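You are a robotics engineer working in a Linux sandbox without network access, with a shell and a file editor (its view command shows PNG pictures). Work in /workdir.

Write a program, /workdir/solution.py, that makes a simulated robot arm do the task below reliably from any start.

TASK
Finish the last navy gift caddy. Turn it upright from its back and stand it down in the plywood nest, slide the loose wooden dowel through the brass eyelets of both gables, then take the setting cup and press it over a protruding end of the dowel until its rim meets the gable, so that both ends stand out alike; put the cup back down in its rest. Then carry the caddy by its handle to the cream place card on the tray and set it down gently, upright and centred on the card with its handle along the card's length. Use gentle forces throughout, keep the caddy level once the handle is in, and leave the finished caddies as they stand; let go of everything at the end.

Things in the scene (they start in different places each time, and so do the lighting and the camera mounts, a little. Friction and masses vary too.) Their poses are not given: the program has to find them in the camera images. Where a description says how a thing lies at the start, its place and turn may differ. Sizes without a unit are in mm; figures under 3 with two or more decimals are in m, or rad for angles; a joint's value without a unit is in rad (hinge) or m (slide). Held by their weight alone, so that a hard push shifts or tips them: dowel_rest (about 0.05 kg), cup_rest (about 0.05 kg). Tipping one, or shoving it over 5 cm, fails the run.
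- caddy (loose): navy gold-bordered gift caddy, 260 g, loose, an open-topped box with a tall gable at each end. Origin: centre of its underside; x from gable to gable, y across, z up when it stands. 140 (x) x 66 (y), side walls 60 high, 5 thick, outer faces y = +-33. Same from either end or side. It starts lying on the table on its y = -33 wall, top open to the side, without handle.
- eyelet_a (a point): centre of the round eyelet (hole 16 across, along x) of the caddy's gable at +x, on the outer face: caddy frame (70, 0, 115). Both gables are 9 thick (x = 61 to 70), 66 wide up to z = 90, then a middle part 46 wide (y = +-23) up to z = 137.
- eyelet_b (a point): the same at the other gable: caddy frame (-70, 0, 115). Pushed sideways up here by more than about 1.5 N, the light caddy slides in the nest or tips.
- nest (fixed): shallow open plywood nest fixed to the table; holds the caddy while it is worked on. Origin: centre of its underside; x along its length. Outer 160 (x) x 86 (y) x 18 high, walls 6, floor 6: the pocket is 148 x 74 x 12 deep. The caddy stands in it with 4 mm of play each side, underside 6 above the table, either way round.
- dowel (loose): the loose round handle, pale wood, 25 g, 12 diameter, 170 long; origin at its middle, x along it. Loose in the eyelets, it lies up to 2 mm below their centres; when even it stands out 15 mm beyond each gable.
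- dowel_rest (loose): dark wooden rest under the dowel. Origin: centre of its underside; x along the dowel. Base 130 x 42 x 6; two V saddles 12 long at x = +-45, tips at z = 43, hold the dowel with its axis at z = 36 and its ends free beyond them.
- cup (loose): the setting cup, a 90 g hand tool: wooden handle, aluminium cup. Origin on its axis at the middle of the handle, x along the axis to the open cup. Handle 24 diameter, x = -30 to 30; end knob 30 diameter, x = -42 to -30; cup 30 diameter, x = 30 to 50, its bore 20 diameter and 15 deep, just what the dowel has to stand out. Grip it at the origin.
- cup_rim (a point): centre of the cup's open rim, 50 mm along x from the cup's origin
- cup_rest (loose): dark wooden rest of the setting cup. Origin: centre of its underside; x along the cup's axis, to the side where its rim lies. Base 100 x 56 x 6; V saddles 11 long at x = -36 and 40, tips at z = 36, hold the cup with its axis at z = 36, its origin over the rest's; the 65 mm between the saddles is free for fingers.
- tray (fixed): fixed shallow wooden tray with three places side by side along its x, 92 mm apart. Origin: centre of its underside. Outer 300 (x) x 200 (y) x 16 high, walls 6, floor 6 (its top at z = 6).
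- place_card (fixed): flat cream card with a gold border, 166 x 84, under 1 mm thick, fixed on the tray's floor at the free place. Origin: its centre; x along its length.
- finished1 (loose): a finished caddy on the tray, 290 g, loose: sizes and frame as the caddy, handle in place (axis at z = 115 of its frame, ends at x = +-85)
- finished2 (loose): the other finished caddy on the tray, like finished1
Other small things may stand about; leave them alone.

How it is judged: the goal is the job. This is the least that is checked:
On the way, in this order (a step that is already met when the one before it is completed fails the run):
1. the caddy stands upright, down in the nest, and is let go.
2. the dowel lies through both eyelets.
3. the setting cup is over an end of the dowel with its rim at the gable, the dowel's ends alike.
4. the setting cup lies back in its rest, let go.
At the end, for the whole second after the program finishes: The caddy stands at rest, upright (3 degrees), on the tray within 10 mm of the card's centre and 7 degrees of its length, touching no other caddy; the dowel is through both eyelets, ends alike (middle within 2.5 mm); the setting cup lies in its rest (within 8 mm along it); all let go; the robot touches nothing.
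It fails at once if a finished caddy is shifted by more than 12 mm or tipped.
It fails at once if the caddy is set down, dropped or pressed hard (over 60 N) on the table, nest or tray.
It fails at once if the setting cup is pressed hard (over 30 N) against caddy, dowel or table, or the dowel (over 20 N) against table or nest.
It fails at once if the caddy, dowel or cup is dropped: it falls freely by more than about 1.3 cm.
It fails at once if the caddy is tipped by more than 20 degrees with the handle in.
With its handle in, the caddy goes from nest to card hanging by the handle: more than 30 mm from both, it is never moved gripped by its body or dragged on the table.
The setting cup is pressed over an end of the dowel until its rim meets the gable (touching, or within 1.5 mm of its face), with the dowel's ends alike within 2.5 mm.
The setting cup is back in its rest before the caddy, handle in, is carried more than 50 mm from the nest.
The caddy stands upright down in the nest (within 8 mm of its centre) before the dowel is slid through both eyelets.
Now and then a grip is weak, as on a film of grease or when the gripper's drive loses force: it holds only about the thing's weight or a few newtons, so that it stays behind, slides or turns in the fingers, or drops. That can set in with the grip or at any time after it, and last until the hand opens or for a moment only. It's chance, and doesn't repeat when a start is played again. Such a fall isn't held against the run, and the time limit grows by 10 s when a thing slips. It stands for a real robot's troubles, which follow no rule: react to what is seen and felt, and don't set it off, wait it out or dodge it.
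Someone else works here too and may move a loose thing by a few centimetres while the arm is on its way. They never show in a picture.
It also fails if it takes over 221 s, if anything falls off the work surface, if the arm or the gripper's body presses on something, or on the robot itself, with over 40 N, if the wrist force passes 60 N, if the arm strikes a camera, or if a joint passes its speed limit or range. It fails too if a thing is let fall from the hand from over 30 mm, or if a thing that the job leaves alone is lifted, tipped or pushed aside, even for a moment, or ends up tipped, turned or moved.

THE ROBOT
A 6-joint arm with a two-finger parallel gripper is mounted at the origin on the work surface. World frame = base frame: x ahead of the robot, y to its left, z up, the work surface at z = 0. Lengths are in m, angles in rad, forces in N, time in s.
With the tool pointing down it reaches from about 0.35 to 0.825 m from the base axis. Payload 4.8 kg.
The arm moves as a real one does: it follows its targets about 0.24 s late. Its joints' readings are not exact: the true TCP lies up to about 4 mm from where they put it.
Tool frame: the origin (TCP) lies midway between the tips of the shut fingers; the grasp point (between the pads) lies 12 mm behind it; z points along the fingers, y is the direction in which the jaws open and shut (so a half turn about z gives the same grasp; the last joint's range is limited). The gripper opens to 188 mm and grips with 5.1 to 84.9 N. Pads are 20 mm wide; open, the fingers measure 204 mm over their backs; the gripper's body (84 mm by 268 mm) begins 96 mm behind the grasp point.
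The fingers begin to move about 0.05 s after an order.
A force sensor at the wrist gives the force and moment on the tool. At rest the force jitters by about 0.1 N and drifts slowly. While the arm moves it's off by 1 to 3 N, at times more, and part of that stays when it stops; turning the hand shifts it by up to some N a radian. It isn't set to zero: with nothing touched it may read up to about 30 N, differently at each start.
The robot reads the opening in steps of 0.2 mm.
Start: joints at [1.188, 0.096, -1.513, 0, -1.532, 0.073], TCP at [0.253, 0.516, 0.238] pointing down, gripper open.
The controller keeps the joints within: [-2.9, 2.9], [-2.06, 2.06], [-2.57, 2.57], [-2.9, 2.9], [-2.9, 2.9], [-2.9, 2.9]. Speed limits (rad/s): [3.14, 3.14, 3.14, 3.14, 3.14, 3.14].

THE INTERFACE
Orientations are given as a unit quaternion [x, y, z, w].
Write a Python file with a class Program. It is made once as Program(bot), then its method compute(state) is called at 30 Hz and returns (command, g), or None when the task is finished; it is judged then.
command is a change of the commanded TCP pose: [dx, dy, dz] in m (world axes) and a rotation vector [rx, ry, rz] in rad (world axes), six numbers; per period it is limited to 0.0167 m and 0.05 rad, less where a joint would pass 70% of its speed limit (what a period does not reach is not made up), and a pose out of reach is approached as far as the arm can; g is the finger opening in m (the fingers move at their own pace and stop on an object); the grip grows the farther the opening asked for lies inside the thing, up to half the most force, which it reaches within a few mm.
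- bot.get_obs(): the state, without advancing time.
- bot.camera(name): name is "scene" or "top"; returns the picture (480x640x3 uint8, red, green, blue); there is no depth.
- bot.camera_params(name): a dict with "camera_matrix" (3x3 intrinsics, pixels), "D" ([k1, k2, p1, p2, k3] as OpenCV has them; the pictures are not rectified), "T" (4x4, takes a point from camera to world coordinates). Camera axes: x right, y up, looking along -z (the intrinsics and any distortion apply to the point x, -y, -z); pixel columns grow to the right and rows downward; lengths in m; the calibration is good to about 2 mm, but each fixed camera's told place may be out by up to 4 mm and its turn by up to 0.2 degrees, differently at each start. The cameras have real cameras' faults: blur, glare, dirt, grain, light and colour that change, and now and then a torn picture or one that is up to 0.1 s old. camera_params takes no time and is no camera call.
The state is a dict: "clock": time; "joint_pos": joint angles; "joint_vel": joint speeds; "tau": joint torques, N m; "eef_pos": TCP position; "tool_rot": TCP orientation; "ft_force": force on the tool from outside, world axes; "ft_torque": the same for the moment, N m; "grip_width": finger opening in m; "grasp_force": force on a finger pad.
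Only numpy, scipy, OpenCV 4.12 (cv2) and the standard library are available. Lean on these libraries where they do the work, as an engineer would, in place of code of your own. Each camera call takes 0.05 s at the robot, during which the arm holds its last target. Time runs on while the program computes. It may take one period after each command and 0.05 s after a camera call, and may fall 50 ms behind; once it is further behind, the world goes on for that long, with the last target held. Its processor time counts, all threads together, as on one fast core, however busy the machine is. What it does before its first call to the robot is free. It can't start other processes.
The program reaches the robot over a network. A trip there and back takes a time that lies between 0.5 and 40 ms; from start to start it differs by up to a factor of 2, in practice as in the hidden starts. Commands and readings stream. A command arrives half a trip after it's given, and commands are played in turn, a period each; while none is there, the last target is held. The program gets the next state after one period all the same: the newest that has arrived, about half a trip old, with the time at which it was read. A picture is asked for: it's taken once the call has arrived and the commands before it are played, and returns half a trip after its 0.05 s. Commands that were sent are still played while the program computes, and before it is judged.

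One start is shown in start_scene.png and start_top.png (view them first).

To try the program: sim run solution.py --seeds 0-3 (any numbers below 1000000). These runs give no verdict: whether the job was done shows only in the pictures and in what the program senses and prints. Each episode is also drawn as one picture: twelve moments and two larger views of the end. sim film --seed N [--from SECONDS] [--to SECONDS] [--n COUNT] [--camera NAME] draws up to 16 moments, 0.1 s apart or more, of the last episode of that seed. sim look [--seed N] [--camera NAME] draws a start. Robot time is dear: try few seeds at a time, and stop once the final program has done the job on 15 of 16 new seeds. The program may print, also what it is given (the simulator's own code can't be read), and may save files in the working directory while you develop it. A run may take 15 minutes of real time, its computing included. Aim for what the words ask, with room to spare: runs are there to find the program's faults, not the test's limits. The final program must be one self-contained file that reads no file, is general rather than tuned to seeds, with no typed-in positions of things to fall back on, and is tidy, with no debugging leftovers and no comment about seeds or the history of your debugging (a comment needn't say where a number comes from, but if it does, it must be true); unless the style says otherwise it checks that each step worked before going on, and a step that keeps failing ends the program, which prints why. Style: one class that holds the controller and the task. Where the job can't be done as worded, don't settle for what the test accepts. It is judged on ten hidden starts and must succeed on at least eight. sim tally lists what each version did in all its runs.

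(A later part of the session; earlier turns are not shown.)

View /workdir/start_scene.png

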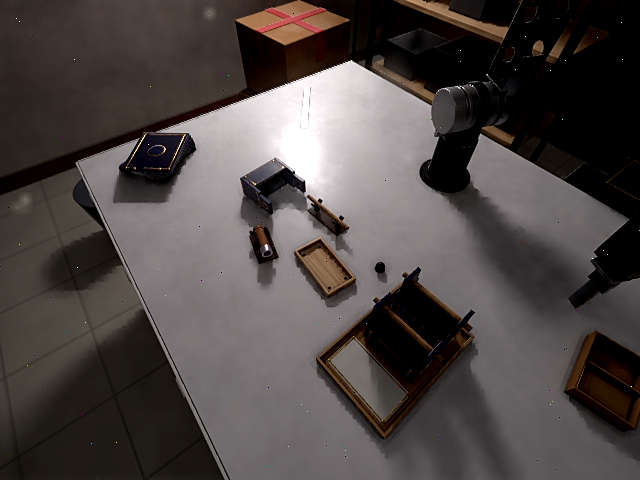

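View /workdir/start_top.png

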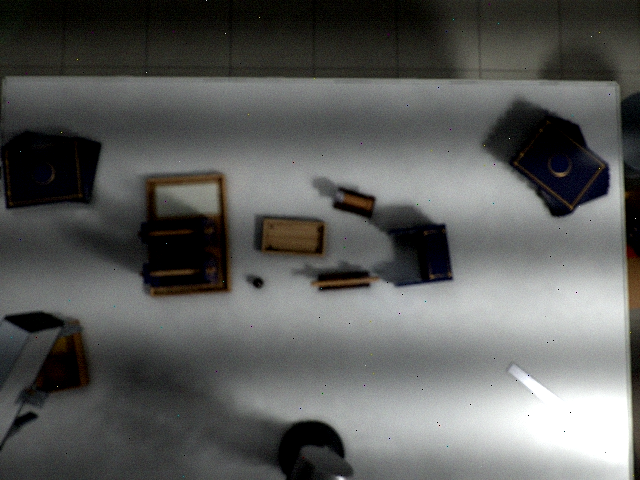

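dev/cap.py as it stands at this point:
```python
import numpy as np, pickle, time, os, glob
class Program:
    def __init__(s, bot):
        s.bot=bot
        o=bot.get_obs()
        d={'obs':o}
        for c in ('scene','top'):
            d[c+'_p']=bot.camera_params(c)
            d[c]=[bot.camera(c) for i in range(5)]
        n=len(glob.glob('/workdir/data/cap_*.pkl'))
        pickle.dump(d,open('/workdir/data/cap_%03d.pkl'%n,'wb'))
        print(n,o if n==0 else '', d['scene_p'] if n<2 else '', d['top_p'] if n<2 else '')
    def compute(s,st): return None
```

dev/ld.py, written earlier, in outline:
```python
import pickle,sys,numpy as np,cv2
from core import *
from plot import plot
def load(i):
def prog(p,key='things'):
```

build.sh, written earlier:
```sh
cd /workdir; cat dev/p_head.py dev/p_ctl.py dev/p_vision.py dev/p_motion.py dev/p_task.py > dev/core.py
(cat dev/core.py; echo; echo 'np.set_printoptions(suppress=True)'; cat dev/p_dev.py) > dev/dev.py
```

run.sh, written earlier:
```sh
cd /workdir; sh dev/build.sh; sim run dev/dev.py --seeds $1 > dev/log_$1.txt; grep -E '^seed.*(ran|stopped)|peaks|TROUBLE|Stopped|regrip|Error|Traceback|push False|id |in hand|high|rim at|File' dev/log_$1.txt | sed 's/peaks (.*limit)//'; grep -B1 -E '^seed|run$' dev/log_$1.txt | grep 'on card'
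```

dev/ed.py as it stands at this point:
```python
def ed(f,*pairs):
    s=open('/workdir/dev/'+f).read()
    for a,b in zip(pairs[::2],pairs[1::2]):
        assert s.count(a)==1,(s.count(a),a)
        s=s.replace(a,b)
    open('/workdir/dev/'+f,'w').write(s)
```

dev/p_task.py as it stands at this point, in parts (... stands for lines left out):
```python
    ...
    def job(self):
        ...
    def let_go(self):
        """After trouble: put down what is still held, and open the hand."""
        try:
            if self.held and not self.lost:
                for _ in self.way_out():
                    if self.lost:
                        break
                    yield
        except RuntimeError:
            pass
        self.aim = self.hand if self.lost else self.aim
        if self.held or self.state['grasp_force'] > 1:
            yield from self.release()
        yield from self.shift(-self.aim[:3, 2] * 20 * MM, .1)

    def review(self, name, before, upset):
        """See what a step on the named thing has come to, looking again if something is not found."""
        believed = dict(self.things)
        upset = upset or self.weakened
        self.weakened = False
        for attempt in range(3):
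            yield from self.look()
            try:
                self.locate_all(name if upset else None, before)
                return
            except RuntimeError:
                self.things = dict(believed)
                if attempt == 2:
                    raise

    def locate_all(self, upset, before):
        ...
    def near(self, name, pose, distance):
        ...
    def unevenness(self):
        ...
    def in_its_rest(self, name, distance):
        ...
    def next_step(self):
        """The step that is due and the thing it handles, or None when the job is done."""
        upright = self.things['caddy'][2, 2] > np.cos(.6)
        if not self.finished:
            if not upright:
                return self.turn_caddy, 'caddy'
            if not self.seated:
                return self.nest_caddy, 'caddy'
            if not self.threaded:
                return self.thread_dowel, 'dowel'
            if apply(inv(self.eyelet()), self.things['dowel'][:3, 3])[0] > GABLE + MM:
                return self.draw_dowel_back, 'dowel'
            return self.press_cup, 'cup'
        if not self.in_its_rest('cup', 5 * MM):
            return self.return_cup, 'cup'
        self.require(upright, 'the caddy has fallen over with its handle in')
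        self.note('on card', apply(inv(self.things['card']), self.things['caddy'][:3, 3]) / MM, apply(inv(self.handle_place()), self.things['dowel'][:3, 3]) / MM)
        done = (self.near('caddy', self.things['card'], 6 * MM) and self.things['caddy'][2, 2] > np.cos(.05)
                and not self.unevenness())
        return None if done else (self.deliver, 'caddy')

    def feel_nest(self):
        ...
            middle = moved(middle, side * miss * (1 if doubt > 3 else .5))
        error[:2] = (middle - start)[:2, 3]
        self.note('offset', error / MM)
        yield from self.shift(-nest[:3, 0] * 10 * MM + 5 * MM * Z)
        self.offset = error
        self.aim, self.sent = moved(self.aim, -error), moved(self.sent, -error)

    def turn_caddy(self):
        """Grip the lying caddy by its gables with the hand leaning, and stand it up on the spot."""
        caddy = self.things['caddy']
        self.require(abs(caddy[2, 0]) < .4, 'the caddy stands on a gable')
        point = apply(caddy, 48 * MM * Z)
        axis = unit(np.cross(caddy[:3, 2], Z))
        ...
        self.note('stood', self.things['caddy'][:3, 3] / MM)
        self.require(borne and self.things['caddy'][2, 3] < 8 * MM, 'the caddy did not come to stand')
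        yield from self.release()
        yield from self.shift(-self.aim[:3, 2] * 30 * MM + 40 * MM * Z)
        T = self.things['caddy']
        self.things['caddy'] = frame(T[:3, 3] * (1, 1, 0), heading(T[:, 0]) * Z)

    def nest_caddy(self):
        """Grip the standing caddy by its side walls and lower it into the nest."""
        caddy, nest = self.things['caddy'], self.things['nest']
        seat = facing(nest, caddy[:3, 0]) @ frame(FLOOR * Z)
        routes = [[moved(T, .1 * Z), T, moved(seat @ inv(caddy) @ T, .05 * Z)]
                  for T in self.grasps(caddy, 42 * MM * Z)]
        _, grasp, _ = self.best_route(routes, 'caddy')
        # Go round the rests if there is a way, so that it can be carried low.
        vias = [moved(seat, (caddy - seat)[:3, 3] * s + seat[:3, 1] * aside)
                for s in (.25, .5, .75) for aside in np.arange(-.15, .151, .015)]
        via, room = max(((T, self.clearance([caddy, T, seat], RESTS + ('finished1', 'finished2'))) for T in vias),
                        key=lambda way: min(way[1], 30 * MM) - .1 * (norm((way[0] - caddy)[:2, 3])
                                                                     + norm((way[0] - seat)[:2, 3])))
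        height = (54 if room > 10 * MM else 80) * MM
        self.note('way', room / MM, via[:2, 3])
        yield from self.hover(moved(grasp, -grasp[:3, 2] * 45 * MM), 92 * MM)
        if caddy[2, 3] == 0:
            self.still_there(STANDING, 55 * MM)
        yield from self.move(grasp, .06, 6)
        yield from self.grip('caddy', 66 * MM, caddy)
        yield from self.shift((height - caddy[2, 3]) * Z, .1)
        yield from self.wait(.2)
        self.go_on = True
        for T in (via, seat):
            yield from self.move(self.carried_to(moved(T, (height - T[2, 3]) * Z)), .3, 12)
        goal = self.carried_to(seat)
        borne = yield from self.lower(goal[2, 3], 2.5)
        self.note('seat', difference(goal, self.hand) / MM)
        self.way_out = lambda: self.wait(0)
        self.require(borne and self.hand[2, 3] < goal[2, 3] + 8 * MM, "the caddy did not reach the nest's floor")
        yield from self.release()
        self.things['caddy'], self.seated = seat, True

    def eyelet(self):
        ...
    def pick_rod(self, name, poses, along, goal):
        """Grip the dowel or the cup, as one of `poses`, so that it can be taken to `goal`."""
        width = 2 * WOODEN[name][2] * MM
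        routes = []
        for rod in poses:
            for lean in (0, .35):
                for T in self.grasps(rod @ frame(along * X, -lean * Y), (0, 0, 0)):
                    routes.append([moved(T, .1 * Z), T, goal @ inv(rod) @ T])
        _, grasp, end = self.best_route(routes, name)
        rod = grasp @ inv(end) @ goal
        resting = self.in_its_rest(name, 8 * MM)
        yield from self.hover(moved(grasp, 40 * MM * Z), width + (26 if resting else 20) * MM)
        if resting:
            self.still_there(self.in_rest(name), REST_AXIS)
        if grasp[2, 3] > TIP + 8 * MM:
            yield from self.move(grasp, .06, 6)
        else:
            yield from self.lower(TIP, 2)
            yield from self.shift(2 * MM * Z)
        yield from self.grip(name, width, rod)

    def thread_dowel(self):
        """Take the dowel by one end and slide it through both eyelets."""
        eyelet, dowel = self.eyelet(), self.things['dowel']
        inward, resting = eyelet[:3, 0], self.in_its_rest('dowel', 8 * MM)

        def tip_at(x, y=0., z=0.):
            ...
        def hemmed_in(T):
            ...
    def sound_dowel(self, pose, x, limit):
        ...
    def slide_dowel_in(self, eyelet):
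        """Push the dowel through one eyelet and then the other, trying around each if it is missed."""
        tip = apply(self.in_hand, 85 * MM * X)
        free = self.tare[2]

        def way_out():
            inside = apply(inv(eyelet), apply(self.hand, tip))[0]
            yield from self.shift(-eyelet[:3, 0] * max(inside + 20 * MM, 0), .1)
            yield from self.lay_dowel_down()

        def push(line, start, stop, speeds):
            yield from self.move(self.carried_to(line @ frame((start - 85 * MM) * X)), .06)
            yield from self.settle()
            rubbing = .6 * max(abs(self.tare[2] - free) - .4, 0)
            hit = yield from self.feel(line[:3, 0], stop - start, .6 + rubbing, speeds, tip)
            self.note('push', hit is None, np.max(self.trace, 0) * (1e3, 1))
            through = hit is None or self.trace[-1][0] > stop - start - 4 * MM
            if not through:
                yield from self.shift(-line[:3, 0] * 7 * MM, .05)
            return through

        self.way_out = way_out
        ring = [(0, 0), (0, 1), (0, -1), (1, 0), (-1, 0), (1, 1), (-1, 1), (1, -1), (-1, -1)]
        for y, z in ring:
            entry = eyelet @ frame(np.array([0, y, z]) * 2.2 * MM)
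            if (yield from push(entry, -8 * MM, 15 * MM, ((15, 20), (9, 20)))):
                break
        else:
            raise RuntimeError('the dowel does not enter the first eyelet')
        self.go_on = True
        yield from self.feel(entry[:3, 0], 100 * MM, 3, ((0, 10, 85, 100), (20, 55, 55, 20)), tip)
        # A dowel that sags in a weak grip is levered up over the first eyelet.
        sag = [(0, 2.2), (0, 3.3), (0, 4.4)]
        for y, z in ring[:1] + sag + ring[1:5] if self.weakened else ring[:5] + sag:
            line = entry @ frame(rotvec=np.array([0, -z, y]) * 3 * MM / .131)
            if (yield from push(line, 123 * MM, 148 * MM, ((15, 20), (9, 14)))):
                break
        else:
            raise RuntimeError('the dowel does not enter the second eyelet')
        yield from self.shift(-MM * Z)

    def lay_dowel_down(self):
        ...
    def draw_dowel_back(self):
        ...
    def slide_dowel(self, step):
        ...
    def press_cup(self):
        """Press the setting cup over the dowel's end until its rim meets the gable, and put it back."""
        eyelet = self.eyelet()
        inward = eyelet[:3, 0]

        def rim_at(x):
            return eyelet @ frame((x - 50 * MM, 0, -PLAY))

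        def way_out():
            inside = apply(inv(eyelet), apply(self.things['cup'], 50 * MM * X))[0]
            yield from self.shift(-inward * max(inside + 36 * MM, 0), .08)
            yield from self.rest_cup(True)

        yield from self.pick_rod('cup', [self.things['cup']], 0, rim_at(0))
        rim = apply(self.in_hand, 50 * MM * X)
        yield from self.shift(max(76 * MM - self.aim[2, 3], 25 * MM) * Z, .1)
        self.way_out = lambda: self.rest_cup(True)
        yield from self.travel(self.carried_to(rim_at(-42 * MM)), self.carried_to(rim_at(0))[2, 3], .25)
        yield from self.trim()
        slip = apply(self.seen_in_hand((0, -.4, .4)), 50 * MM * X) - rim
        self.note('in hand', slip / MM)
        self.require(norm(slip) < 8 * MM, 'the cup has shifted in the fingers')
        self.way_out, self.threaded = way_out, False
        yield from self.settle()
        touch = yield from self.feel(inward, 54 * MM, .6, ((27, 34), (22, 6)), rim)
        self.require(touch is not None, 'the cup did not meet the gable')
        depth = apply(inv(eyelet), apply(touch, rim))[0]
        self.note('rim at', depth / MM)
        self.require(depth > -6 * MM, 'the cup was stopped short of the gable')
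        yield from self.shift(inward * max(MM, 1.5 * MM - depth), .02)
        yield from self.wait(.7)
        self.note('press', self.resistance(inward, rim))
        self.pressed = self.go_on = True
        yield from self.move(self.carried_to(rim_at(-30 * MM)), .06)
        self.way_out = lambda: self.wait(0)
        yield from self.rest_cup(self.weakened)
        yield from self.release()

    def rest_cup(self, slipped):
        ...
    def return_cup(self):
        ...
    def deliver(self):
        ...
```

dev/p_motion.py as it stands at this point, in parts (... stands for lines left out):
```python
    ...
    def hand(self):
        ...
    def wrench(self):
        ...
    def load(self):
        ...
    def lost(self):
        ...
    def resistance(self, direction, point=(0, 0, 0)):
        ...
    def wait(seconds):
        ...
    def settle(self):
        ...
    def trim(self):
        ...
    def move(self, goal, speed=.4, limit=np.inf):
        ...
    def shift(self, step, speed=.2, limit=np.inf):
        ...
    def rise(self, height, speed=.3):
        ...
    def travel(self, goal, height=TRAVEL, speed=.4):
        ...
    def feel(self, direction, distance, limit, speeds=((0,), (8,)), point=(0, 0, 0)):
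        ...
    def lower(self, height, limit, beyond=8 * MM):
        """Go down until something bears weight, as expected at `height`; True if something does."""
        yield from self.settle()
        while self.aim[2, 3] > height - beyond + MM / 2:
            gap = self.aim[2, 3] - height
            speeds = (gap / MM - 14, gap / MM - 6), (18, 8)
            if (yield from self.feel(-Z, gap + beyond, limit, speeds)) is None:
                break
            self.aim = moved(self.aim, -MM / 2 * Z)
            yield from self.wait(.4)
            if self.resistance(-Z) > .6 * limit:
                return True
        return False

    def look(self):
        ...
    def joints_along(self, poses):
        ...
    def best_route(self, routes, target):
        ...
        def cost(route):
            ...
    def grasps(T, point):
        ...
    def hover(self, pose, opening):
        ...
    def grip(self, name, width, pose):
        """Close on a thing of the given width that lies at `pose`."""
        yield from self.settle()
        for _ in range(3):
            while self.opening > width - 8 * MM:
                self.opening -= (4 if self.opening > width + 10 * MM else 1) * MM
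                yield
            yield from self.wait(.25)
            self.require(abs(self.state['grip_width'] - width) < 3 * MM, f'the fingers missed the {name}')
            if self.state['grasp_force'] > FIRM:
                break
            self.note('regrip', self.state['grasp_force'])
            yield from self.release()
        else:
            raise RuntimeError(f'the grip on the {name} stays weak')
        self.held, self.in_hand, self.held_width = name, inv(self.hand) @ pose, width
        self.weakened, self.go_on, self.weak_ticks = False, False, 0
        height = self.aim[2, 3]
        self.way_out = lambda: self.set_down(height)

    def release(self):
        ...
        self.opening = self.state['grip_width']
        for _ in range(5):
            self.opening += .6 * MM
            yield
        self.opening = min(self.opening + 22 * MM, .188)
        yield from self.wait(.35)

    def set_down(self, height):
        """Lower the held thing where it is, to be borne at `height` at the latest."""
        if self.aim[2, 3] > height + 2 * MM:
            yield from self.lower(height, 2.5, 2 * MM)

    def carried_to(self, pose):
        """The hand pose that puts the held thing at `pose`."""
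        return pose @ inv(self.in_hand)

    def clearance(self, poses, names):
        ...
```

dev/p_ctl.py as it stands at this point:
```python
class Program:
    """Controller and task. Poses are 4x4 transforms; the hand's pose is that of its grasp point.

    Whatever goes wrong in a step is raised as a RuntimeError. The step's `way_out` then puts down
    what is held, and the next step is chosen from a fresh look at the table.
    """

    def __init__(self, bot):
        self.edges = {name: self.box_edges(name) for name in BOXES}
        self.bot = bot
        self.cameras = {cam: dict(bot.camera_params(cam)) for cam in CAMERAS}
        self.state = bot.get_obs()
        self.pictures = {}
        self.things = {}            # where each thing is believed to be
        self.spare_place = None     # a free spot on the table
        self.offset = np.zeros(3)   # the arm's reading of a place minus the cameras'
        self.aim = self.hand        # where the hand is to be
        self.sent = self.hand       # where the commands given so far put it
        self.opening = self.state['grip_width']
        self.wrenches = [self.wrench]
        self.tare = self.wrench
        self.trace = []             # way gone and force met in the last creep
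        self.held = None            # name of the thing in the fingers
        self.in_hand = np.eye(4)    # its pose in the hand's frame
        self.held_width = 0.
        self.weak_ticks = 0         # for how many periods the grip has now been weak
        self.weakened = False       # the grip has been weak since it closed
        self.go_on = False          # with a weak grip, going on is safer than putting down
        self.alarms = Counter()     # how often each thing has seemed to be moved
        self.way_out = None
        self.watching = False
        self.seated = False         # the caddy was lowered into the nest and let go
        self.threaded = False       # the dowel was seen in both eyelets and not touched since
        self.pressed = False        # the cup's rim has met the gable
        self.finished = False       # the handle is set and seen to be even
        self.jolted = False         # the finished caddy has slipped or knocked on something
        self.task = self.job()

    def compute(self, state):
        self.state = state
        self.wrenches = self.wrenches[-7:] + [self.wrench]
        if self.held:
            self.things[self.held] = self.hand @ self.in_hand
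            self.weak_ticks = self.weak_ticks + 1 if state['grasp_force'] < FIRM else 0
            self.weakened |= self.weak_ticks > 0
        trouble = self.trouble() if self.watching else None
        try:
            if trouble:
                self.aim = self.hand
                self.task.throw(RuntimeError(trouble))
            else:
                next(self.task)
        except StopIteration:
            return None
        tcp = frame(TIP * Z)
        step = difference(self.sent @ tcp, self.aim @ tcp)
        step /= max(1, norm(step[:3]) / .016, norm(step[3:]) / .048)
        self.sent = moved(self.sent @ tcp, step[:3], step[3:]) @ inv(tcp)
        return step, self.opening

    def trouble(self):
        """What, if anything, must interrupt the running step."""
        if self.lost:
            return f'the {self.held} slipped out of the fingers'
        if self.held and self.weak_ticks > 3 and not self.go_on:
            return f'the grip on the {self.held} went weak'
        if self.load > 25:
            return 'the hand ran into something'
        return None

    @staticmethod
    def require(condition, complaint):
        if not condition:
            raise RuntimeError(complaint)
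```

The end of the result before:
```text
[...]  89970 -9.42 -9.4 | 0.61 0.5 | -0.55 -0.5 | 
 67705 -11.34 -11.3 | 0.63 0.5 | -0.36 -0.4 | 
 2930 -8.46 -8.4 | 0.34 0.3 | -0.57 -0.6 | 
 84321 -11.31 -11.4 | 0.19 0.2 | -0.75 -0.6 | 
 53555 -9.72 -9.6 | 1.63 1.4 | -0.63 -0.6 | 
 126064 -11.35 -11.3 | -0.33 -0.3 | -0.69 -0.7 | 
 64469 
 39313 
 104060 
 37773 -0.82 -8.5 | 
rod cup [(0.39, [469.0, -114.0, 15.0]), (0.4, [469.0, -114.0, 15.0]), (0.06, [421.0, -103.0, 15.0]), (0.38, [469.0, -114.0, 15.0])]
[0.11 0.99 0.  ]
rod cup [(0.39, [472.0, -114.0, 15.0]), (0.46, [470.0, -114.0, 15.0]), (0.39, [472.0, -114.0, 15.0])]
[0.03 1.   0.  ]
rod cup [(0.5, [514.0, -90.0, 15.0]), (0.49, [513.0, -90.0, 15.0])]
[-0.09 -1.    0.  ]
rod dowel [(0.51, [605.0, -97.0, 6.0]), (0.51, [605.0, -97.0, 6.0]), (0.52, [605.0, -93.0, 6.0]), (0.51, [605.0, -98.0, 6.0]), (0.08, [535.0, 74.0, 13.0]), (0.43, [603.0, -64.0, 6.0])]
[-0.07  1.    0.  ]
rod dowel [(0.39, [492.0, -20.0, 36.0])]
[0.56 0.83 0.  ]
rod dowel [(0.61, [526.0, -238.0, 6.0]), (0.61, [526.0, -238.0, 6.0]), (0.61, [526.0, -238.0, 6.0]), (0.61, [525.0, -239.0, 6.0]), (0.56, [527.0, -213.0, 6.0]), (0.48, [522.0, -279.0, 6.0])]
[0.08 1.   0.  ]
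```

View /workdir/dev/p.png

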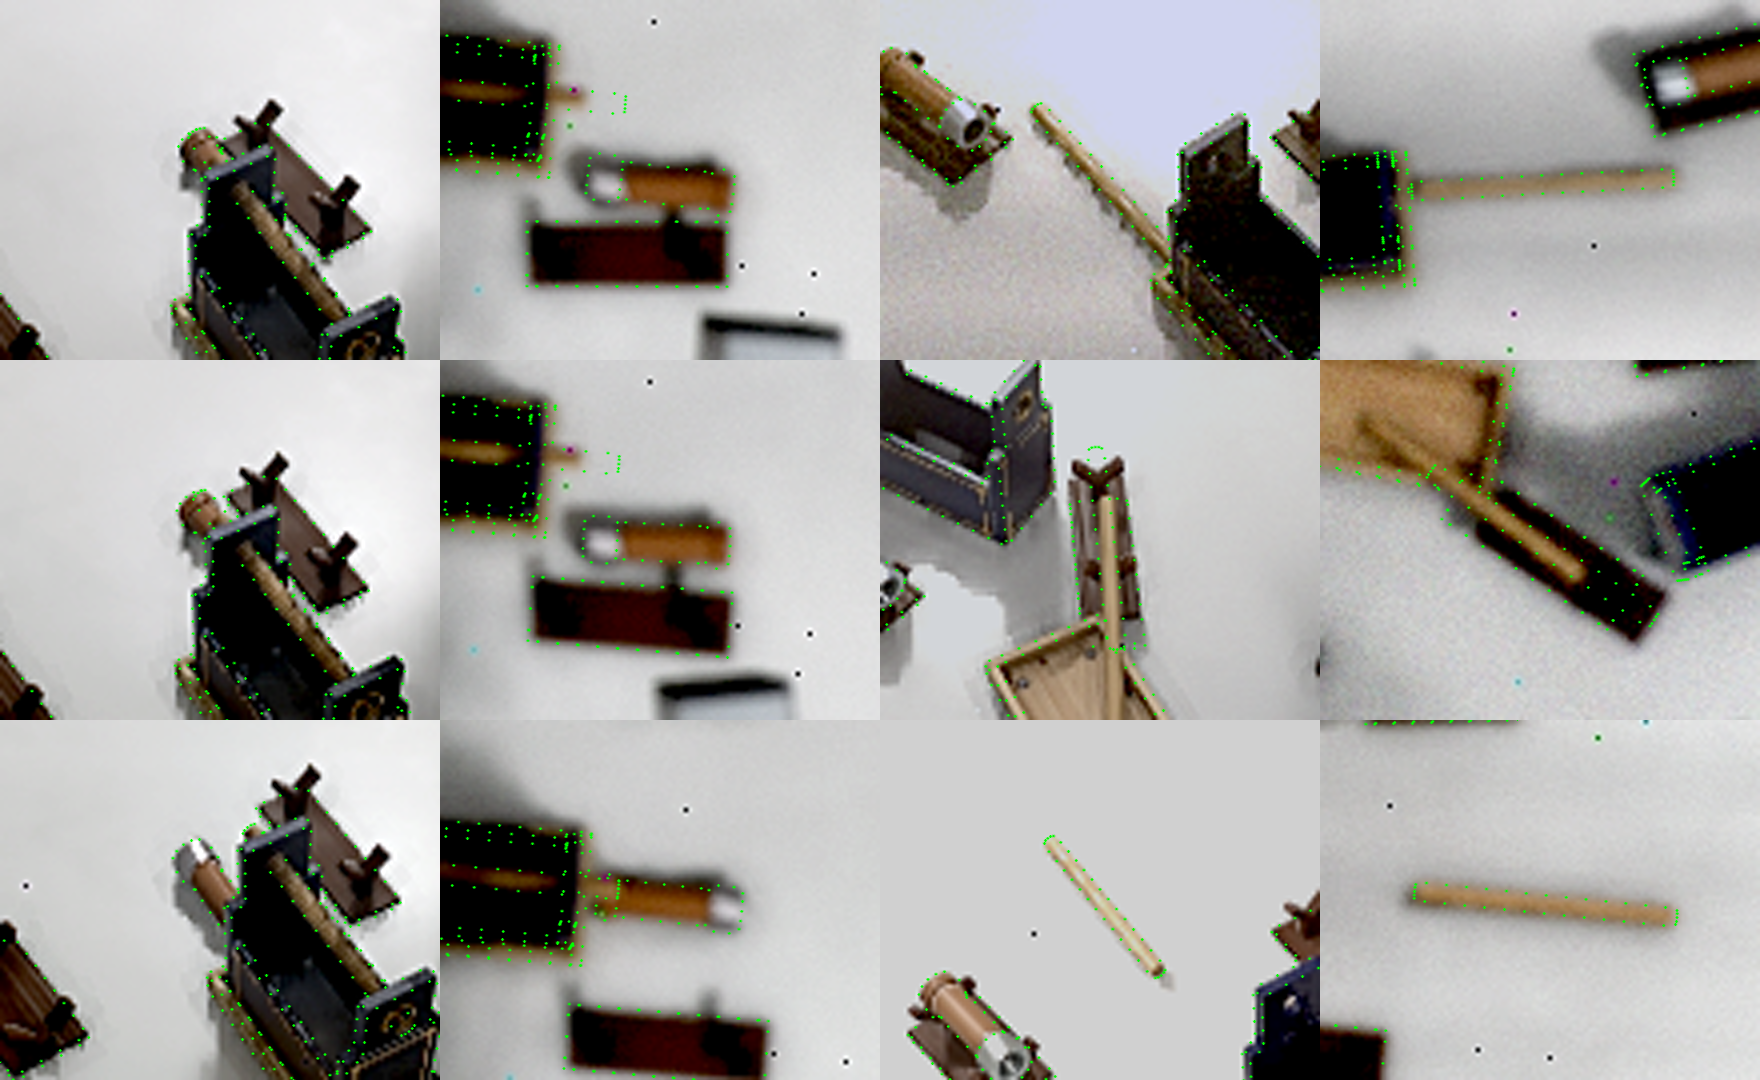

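```bash
cd /workdir; python3 - <<'E'
import sys; sys.path.insert(0,'/workdir/dev')
from ed import ed
ed('p_task.py',"for lean in (0, .35):","for lean in (0, .35, -.35) if name == 'cup' else (0, .35):")
E
cat > dev/inject.txt <<'E'
{'37773':('press_cup',2.3,'drop'),'91927':('turn_caddy',2.6,'drop'),'211987':('thread_dowel',16.2,'drop'),'89970':('press_cup',7,'weak'),'67705':('nest_caddy',4.35,'drop')}
E
sh dev/run.sh 15-19
```

```text
seed 15: ran (153.9 s, 7.84 s of it while the program computed)
  : {'wrist_N': 11.66, 'joint_speed': 0.44}
    id 37773
      20.6 step turn_caddy
      41.3 step nest_caddy
      60.2 step thread_dowel
      88.8 step press_cup
      96.6 regrip 4.33
      98.0 regrip 5.21
     101.8 INJECT ('press_cup', 2.3, 'drop')
     102.0 TROUBLE the grip on the cup went weak
     105.7 step press_cup
     132.2 step deliver
seed 16: ran (146.15 s, 9.72 s of it while the program computed)
  : {'wrist_N': 12.39, 'joint_speed': 0.5}; upsets: ['caddy was moved 20 mm at 23.6 s']
    id 91927
      21.8 step turn_caddy
      25.6 TROUBLE the caddy was moved
      29.5 step turn_caddy
      42.1 INJECT ('turn_caddy', 2.6, 'drop')
      42.3 TROUBLE the grip on the caddy went weak
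      48.1 step nest_caddy
      68.5 step thread_dowel
      98.0 step press_cup
     123.1 step deliver
seed 17: ran (204.65 s, 8.47 s of it while the program computed)
  : {'wrist_N': 9.89, 'joint_speed': 0.46}
    id 211987
      22.3 step turn_caddy
      42.9 step nest_caddy
      62.0 step thread_dowel
      85.1 INJECT ('thread_dowel', 16.2, 'drop')
      85.7 push False [3.67 0.6 ]
      88.2 push False [5.15 1.2 ]
      91.3 push False [8.01 1.6 ]
      93.5 push False [-0.12  0.77]
      96.6 push False [9.13 0.89]
      99.2 push False [3.67 1.34]
     102.1 push False [8.49 1.43]
     104.5 push False [3.93 1.08]
     105.0 TROUBLE the dowel does not enter the second eyelet
     118.4 step thread_dowel
     156.3 step press_cup
     182.2 step deliver
seed 18: ran (175.6 s, 10.21 s of it while the program computed)
  : {'wrist_N': 11.24, 'joint_speed': 0.48}; upsets: ['caddy was moved 35 mm at 22.9 s']
    id 89970
      20.4 step turn_caddy
      24.9 TROUBLE the caddy was moved
      28.9 step turn_caddy
      50.6 step nest_caddy
      72.2 step thread_dowel
     101.1 step press_cup
     115.9 INJECT ('press_cup', 7, 'weak')
     116.0 TROUBLE the grip on the cup went weak
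     126.3 step press_cup
     151.9 step deliver
seed 19: ran (152.19 s, 9.14 s of it while the program computed)
  : {'wrist_N': 10.44, 'joint_speed': 0.49}
    id 67705
      20.5 step turn_caddy
      41.5 step nest_caddy
      53.6 INJECT ('nest_caddy', 4.35, 'drop')
      54.0 TROUBLE the caddy slipped out of the fingers
      57.6 step nest_caddy
      74.6 step thread_dowel
      81.4 regrip 1.8
     104.7 step press_cup
     130.1 step deliver
     151.9 on card [0.4  0.95 0.  ] [-1.02  0.    0.  ]
     144.3 on card [-1.99 -2.25  0.  ] [-0.29  0.    0.  ]
     202.7 on card [-1.17 -1.41  0.  ] [-0.84  0.    0.  ]
     173.7 on card [-0.37  2.25  0.  ] [-0.6  0.   0. ]
     150.2 on card [-0.1  -0.21  0.  ] [-0.96 -0.    0.  ]
```

```bash
cd /workdir; python3 - <<'E'
import sys; sys.path.insert(0,'/workdir/dev')
from ed import ed
s=open('dev/p_task.py').read()
a=s.index("        try:\n            if self.held and not self.lost:"); b=s.index("        if self.held or self.state['grasp_force']")
s=s[:a]+'''        if self.load > 10:
            yield from self.wait(.4)
        for way_out in (self.way_out, self.set_down):
            if self.lost or not self.held:
                break
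            self.watching = self.go_on = True
            try:
                yield from way_out()
                break
            except RuntimeError:
                pass
        self.watching = False
'''+s[b:]
open('dev/p_task.py','w').write(s)
ed('p_task.py',"ring[:1] + sag + ring[1:5] if self.weakened else ring[:5] + sag:","ring[:1] + sag if self.weakened else ring[:5]:",
"        yield from self.shift(-self.aim[:3, 2] * 20 * MM, .1)\n","        yield from self.shift(-self.aim[:3, 2] * 20 * MM, .1)\n        self.way_out = self.set_down\n",
"        self.way_out = lambda: self.wait(0)\n        self.require(borne and self.hand","        self.require(borne and self.hand",
"        self.way_out = lambda: self.wait(0)\n        yield from self.rest_cup(self.weakened)","        self.way_out = self.set_down\n        yield from self.rest_cup(self.weakened)")
ed('p_task.py',"        self.way_out = self.set_down\n\n    def review","\n    def review")
ed('p_motion.py',
'''        height = self.aim[2, 3]
        self.way_out = lambda: self.set_down(height)
''','''        self.picked_at, self.way_out = self.aim, self.set_down
''',
'''    def set_down(self, height):
        """Lower the held thing where it is, to be borne at `height` at the latest."""
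        if self.aim[2, 3] > height + 2 * MM:
            yield from self.lower(height, 2.5, 2 * MM)
''','''    def set_down(self):
        """Lower the held thing where it is until it is borne."""
        gone = (self.aim - self.picked_at)[:3, 3]
        height = self.picked_at[2, 3]
        if norm(gone) > 2 * MM and not self.borne:
            beyond = 2 * MM if norm(gone[:2]) < 10 * MM else height - TIP - 3 * MM
            yield from self.lower(height, 2.5, beyond)
''',
"            if self.resistance(-Z) > .6 * limit:\n                return True\n","            if self.resistance(-Z) > .6 * limit:\n                self.borne = self.aim\n                return True\n",
)
ed('p_motion.py',"                self.borne = self.aim\n","                self.support = self.aim\n",
'''        gone = (self.aim - self.picked_at)[:3, 3]
        height = self.picked_at[2, 3]
        if norm(gone) > 2 * MM and not self.borne:
''','''        gone, height = (self.aim - self.support)[:3, 3], self.support[2, 3]
        if norm(gone) > 2 * MM:
''',"self.picked_at, self.way_out","self.support, self.way_out")
ed('p_ctl.py',"        self.way_out = None\n","        self.support = self.hand    # the hand's pose when the held thing last rested on something\n        self.way_out = self.set_down\n")
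E
echo '{}' > dev/inject.txt; sh dev/build.sh; sim run dev/cap.py --seeds 100-139 > /dev/null; cd dev; cat > a9.py <<'E'
from ld import *
import glob
class Bot:
    def __init__(s,d): s.d=d; s.i=0
    def camera(s,c): s.i+=1; return s.d[c][s.i%5]
    def camera_params(s,c): return s.d[c+'_p']
    def get_obs(s): return s.d['obs']
ims=[]
for f in sorted(glob.glob('../data/cap_*.pkl')):
    P=Program(Bot(pickle.load(open(f,'rb')))); P.note=lambda *a:0
    try: P.survey()
    except RuntimeError as e: print(f,e); continue
    T=P.things
    print(f[-7:-4],*['%s(%3.0f %4.0f %4.0f %.2f/%.2f)'%(n[:3],T[n][0,3]*1e3,T[n][1,3]*1e3,np.degrees(heading(T[n][:,0]))%(360 if n in('cup','caddy') else 180),P.match({n:T[n]},['top']),P.match({n:T[n]},['scene'])) for n in('card','nest','cup','dowel','caddy')],'ev %.2f %.2f'%(P.evidence('cup',T['cup']),P.evidence('dowel',T['dowel'])))
    ims.append(draw(P,'top',(90,140,530,350),1,True))
ims=ims[24:]; cv2.imwrite('p.png',np.vstack([np.hstack(ims[i:i+4]) for i in range(0,len(ims)-3,4)]))
E
python3 a9.py
```

View /workdir/dev/p.png

```text
000 car(373  355   89 0.24/0.28) nes(581  112   95 0.59/0.77) cup(667  -75   84 0.47/0.84) dow(456  -89   79 0.67/0.95) cad(475 -382  108 0.62/0.92) ev 0.45 0.67
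001 car(462  395   91 0.26/0.61) nes(547   85   82 0.77/0.70) cup(675 -110   96 0.46/0.66) dow(453 -106   90 0.49/0.97) cad(496 -386  158 0.60/0.84) ev 0.29 0.47
002 car(607  382   92 0.14/0.53) nes(607  103   88 0.79/0.75) cup(643 -119   81 0.51/1.02) dow(475 -131   90 0.40/0.82) cad(509 -381  178 0.65/0.89) ev 0.46 0.63
003 car(399  321   94 0.34/0.22) nes(591   23   80 0.73/0.79) cup(659 -163   87 0.47/0.75) dow(461  -65   88 0.76/0.98) cad(491 -362  121 0.60/0.88) ev 0.50 0.71
004 car(557  300   90 0.30/0.41) nes(544   53   82 0.79/0.81) cup(667 -134   80 0.51/0.77) dow(437  -67   94 0.56/0.97) cad(517 -344  115 0.51/1.10) ev 0.47 0.69
005 car(625  350   93 0.14/0.52) nes(576   69   79 0.72/0.62) cup(663 -130   96 0.58/0.71) dow(420  -90   82 0.54/0.93) cad(456 -324  128 0.57/0.85) ev 0.47 0.51
006 car(364  330   90 0.19/0.25) nes(643   11   86 0.63/0.65) cup(654 -196  102 0.47/0.84) dow(436  -94  101 0.65/1.00) cad(449 -358  144 0.58/0.99) ev 0.56 0.67
007 car(638  297   90 0.25/0.64) nes(550   25   97 0.80/0.83) cup(666 -156   94 0.63/0.76) dow(445  -30   90 0.72/1.21) cad(501 -328  133 0.60/0.88) ev 0.57 0.79
008 car(395  402   87 0.24/0.23) nes(540   78   87 0.64/0.79) cup(672 -167   93 0.58/0.81) dow(428  -73   86 0.87/0.99) cad(504 -297  159 0.48/1.10) ev 0.53 0.71
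009 car(573  323   94 0.20/0.56) nes(618   82   99 0.70/0.66) cup(657 -118   84 0.49/0.73) dow(468 -106   82 0.29/0.91) cad(521 -383  157 0.48/1.16) ev 0.39 0.56
010 car(413  404   88 0.27/0.26) nes(565   82   98 0.75/0.78) cup(693 -188   79 0.68/0.87) dow(476    1   96 0.68/1.01) cad(512 -411  122 0.61/0.96) ev 0.55 0.77
011 car(595  345   94 0.17/0.65) nes(620   43   81 0.76/0.73) cup(691 -137   82 0.65/0.99) dow(478    3   93 0.57/0.62) cad(443 -334  133 0.47/0.86) ev 0.57 0.47
012 car(473  418   91 0.24/0.61) nes(497  117   81 0.67/0.65) cup(671 -180  100 0.48/0.59) dow(471  -80   83 0.62/1.04) cad(452 -399  122 0.58/1.14) ev 0.49 0.59
013 car(409  356   94 0.30/0.28) nes(583   84   78 0.71/0.65) cup(640 -128  100 0.54/0.78) dow(504  -97   95 0.59/0.86) cad(506 -338  130 0.52/0.95) ev 0.52 0.62
014 car(481  395   85 0.31/0.43) nes(573   72   95 0.64/0.64) cup(678 -208  105 0.40/0.76) dow(461   -2   94 0.65/0.82) cad(475 -355  171 0.60/0.86) ev 0.49 0.51
015 car(415  333   92 0.32/0.45) nes(521   39   86 0.67/0.75) cup(677 -104   91 0.58/0.78) dow(425  -90   91 0.74/0.94) cad(487 -309  108 0.58/0.89) ev 0.69 0.57
016 car(495  375   88 0.29/0.52) nes(595  -24   98 0.56/0.71) cup(691 -178   87 0.58/0.77) dow(417 -107   92 0.60/0.87) cad(441 -369  136 0.49/0.77) ev 0.53 0.40
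017 car(615  366   92 0.25/0.63) nes(536   16   93 0.71/0.71) cup(689 -130   75 0.42/0.91) dow(443  -60   95 0.55/1.08) cad(457 -346  125 0.60/0.92) ev 0.35 0.69
018 car(389  382   86 0.25/0.38) nes(618   86   92 0.74/0.71) cup(657 -144   94 0.58/0.68) dow(492  -32  106 0.52/0.93) cad(421 -397  109 0.60/1.07) ev 0.46 0.43
019 car(616  363   90 0.22/0.66) nes(522   97   91 0.81/0.71) cup(639 -125   95 0.77/0.87) dow(435 -100   87 0.70/1.05) cad(439 -410  117 0.58/0.96) ev 0.61 0.71
020 car(376  401   91 0.22/0.30) nes(538   14  101 0.67/0.75) cup(687 -114   85 0.64/0.77) dow(438 -100   78 0.67/0.95) cad(435 -349  137 0.57/0.91) ev 0.51 0.65
021 car(609  357   89 0.27/0.55) nes(543   81   98 0.56/0.68) cup(659 -183   86 0.63/0.86) dow(439  -48   88 0.60/0.78) cad(521 -384  167 0.48/0.95) ev 0.38 0.35
022 car(627  291   90 0.28/0.63) nes(588   55   81 0.77/0.75) cup(674 -110  104 0.58/0.60) dow(440  -84   92 0.54/0.82) cad(493 -338  114 0.54/0.86) ev 0.58 0.73
023 car(593  315   86 0.34/0.82) nes(617   99   83 0.62/0.78) cup(663 -153   94 0.43/0.74) dow(454  -91   82 0.52/0.91) cad(455 -324  121 0.55/0.91) ev 0.35 0.75
024 car(366  395   93 0.25/0.34) nes(621   73   87 0.71/0.79) cup(653 -138   95 0.60/0.82) dow(472 -142   82 0.74/0.85) cad(469 -427  148 0.63/1.04) ev 0.58 0.66
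025 car(553  336   93 0.31/0.76) nes(604   70   99 0.67/0.83) cup(674 -165   98 0.45/0.89) dow(453 -127   84 0.81/0.91) cad(512 -345  121 0.63/0.89) ev 0.59 0.77
026 car(378  401   89 0.19/0.26) nes(647   -0   94 0.62/0.71) cup(659 -193  104 0.51/0.87) dow(481  -75  100 0.42/0.86) cad(426 -438  152 0.51/1.09) ev 0.37 0.48
027 car(587  369   91 0.29/0.75) nes(549   40   91 0.78/0.85) cup(665 -103   92 0.64/0.78) dow(435  -48   86 0.80/1.20) cad(421 -420  117 0.65/0.90) ev 0.68 0.78
028 car(408  372   85 0.35/0.36) nes(582   -1   83 0.64/0.72) cup(701 -102   91 0.32/0.87) dow(415  -98   84 0.80/1.10) cad(511 -392  136 0.63/0.90) ev 0.58 0.75
029 car(574  398   93 0.22/0.68) nes(561    4  101 0.60/0.77) cup(683 -186   78 0.49/0.93) dow(437  -85   81 0.61/0.88) cad(472 -392  155 0.58/1.01) ev 0.44 0.71
030 car(411  321   88 0.29/0.32) nes(606   -9   91 0.79/0.82) cup(712  -94   93 0.61/0.61) dow(466  -76   96 0.50/0.98) cad(524 -317  156 0.60/1.06) ev 0.55 0.72
031 car(601  389   90 0.21/0.57) nes(563   26   88 0.76/0.83) cup(659 -159   99 0.63/0.86) dow(424  -61   89 0.77/0.96) cad(484 -327  121 0.54/0.92) ev 0.66 0.78
032 car(552  380   86 0.21/0.54) nes(535   67   90 0.74/0.65) cup(637  -86   89 0.64/0.55) dow(433  -46   95 0.52/0.92) cad(453 -351  129 0.54/0.84) ev 0.35 0.50
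033 car(359  350   92 0.28/0.25) nes(612   88   99 0.75/0.71) cup(700 -135   97 0.65/0.65) dow(414  -87   85 0.77/1.13) cad(496 -361  126 0.58/0.95) ev 0.49 0.74
034 car(495  386   93 0.24/0.62) nes(530    8  101 0.73/0.82) cup(684 -116   97 0.48/0.77) dow(441  -61   99 0.74/1.12) cad(445 -363  146 0.53/0.94) ev 0.66 0.79
035 car(497  395   91 0.32/0.66) nes(594  122   94 0.78/0.68) cup(680 -143   96 0.54/0.66) dow(428 -127   75 0.57/0.93) cad(520 -336  152 0.59/0.98) ev 0.48 0.58
036 car(386  328   86 0.27/0.27) nes(549   78   83 0.71/0.77) cup(701 -113   81 0.53/0.71) dow(477 -106   89 0.58/0.97) cad(424 -420  153 0.59/0.95) ev 0.46 0.60
037 car(517  366   86 0.33/0.62) nes(584   86   84 0.60/0.74) cup(678 -133  105 0.55/0.90) dow(436  -47   92 0.66/1.19) cad(473 -336  111 0.51/0.93) ev 0.69 0.77
038 car(590  369   88 0.28/0.56) nes(557   39   90 0.59/0.73) cup(652 -123  104 0.49/0.67) dow(418 -116   74 0.90/0.86) cad(442 -390  153 0.61/1.17) ev 0.43 0.72
039 car(478  303   86 0.34/0.61) nes(595   82   88 0.59/0.81) cup(638 -172  102 0.53/0.92) dow(475  -45   90 0.55/1.05) cad(494 -410  164 0.53/1.10) ev 0.61 0.70
040 car(567  394   86 0.18/0.60) nes(516  123   91 0.66/0.68) cup(621  -65   93 0.58/0.85) dow(448  -93   76 0.52/0.90) cad(465 -395  167 0.58/0.92) ev 0.59 0.54
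041 car(540  341   89 0.37/0.55) nes(574  107   87 0.72/0.81) cup(684 -168   89 0.39/0.61) dow(423 -111   84 0.88/0.98) cad(465 -374  142 0.61/0.91) ev 0.39 0.72
042 car(610  328   88 0.23/0.78) nes(627   13  100 0.71/0.75) cup(649 -153  100 0.44/0.89) dow(426    1  103 0.42/1.08) cad(453 -386  123 0.61/0.91) ev 0.49 0.47
043 car(415  394   92 0.22/0.73) nes(616   73   79 0.77/0.63) cup(638 -162   82 0.66/0.86) dow(486  -92   87 0.56/0.89) cad(487 -362  111 0.54/0.91) ev 0.41 0.55
044 car(507  320   91 0.37/0.49) nes(623  100   87 0.71/0.76) cup(666 -160   78 0.61/0.74) dow(464  -29   93 0.50/1.03) cad(540 -412  161 0.54/1.10) ev 0.48 0.64
045 car(572  330   91 0.13/0.71) nes(551   49   87 0.66/0.67) cup(665 -100   93 0.37/0.92) dow(423  -65   91 0.75/0.93) cad(463 -360  140 0.60/0.89) ev 0.43 0.74
046 car(453  317   93 0.27/0.20) nes(618   19   80 0.74/0.67) cup(673 -158   77 0.55/0.57) dow(419  -93   88 0.82/0.89) cad(466 -403  115 0.65/0.83) ev 0.40 0.67
047 car(365  397   85 0.32/0.26) nes(542   96   85 0.61/0.47) cup(676 -121   99 0.33/0.58) dow(425  -83   82 0.48/0.67) cad(483 -380  137 0.47/0.68) ev 0.23 0.33
048 car(559  409   89 0.24/0.60) nes(608   94   92 0.76/0.66) cup(693 -147   76 0.67/0.79) dow(487 -131   81 0.72/0.93) cad(553 -332  156 0.51/1.09) ev 0.55 0.73
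049 car(549  405   86 0.29/0.72) nes(574   38   98 0.66/0.76) cup(707 -115   95 0.52/0.72) dow(462  -61  100 0.55/0.93) cad(458 -354  126 0.60/0.99) ev 0.55 0.65
050 car(570  403   90 0.30/0.87) nes(600   36  100 0.70/0.73) cup(645 -130   89 0.52/0.86) dow(470 -104   82 0.52/0.85) cad(437 -395  169 0.65/0.92) ev 0.49 0.53
051 car(495  376   92 0.25/0.52) nes(573   46   97 0.62/0.65) cup(699 -130   86 0.47/0.85) dow(423 -118   80 0.73/0.92) cad(461 -393  163 0.58/0.91) ev 0.59 0.68
052 car(440  356   86 0.40/0.41) nes(580   60   98 0.66/0.73) cup(700 -112   84 0.65/0.77) dow(454  -96   87 0.74/0.69) cad(451 -371  141 0.61/0.72) ev 0.56 0.69
053 car(396  382   93 0.23/0.40) nes(637   31   87 0.68/0.81) cup(700 -159   81 0.36/0.72) dow(478  -77   97 0.53/1.24) cad(536 -427  170 0.59/0.88) ev 0.50 0.63
054 car(578  330   87 0.35/0.74) nes(556   93   90 0.73/0.84) cup(684  -95   99 0.62/0.70) dow(491 -141   87 0.57/0.77) cad(460 -392  129 0.60/0.83) ev 0.55 0.54
055 car(504  360   88 0.28/0.36) nes(519   39   92 0.75/0.71) cup(620 -109   88 0.48/0.56) dow(425  -33   89 0.80/1.07) cad(491 -367  116 0.61/1.11) ev 0.64 0.78
056 car(471  373   92 0.28/0.51) nes(639    3   98 0.78/0.76) cup(695 -158   78 0.40/0.67) dow(425  -59   93 0.86/1.02) cad(473 -365  144 0.68/0.85) ev 0.44 0.70
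057 car(521  357   89 0.28/0.53) nes(609   40  100 0.78/0.65) cup(665 -168  104 0.57/0.85) dow(455 -126   95 0.51/0.70) cad(514 -274  352 0.40/0.44) ev 0.54 0.64
058 car(557  298   89 0.25/0.51) nes(561   53   93 0.62/0.75) cup(615 -181   77 0.71/0.69) dow(470  -36   91 0.55/1.01) cad(445 -357  150 0.48/1.07) ev 0.56 0.74
059 car(460  388   92 0.28/0.43) nes(579   39   90 0.63/0.73) cup(680  -94   83 0.59/0.80) dow(440 -127   73 0.57/0.80) cad(522 -455  175 0.64/0.84) ev 0.68 0.69
060 car(437  318   87 0.24/0.36) nes(592   53   83 0.66/0.74) cup(694  -70   95 0.66/0.88) dow(463  -44   86 0.57/0.93) cad(435 -430  138 0.67/0.95) ev 0.59 0.62
061 car(468  309   94 0.33/0.72) nes(598    7   82 0.62/0.67) cup(677 -209   98 0.65/0.88) dow(448  -57   83 0.66/0.71) cad(541 -323  179 0.51/0.87) ev 0.63 0.58
062 car(612  311   93 0.21/0.52) nes(583   80   87 0.85/0.53) cup(632 -113  105 0.58/0.76) dow(462  -51  101 0.69/0.98) cad(460 -417  155 0.48/0.90) ev 0.56 0.55
063 car(486  393   94 0.22/0.58) nes(587   19   84 0.53/0.80) cup(701  -80   77 0.50/0.89) dow(454  -77   87 0.65/0.98) cad(449 -395  106 0.63/0.98) ev 0.46 0.74
```

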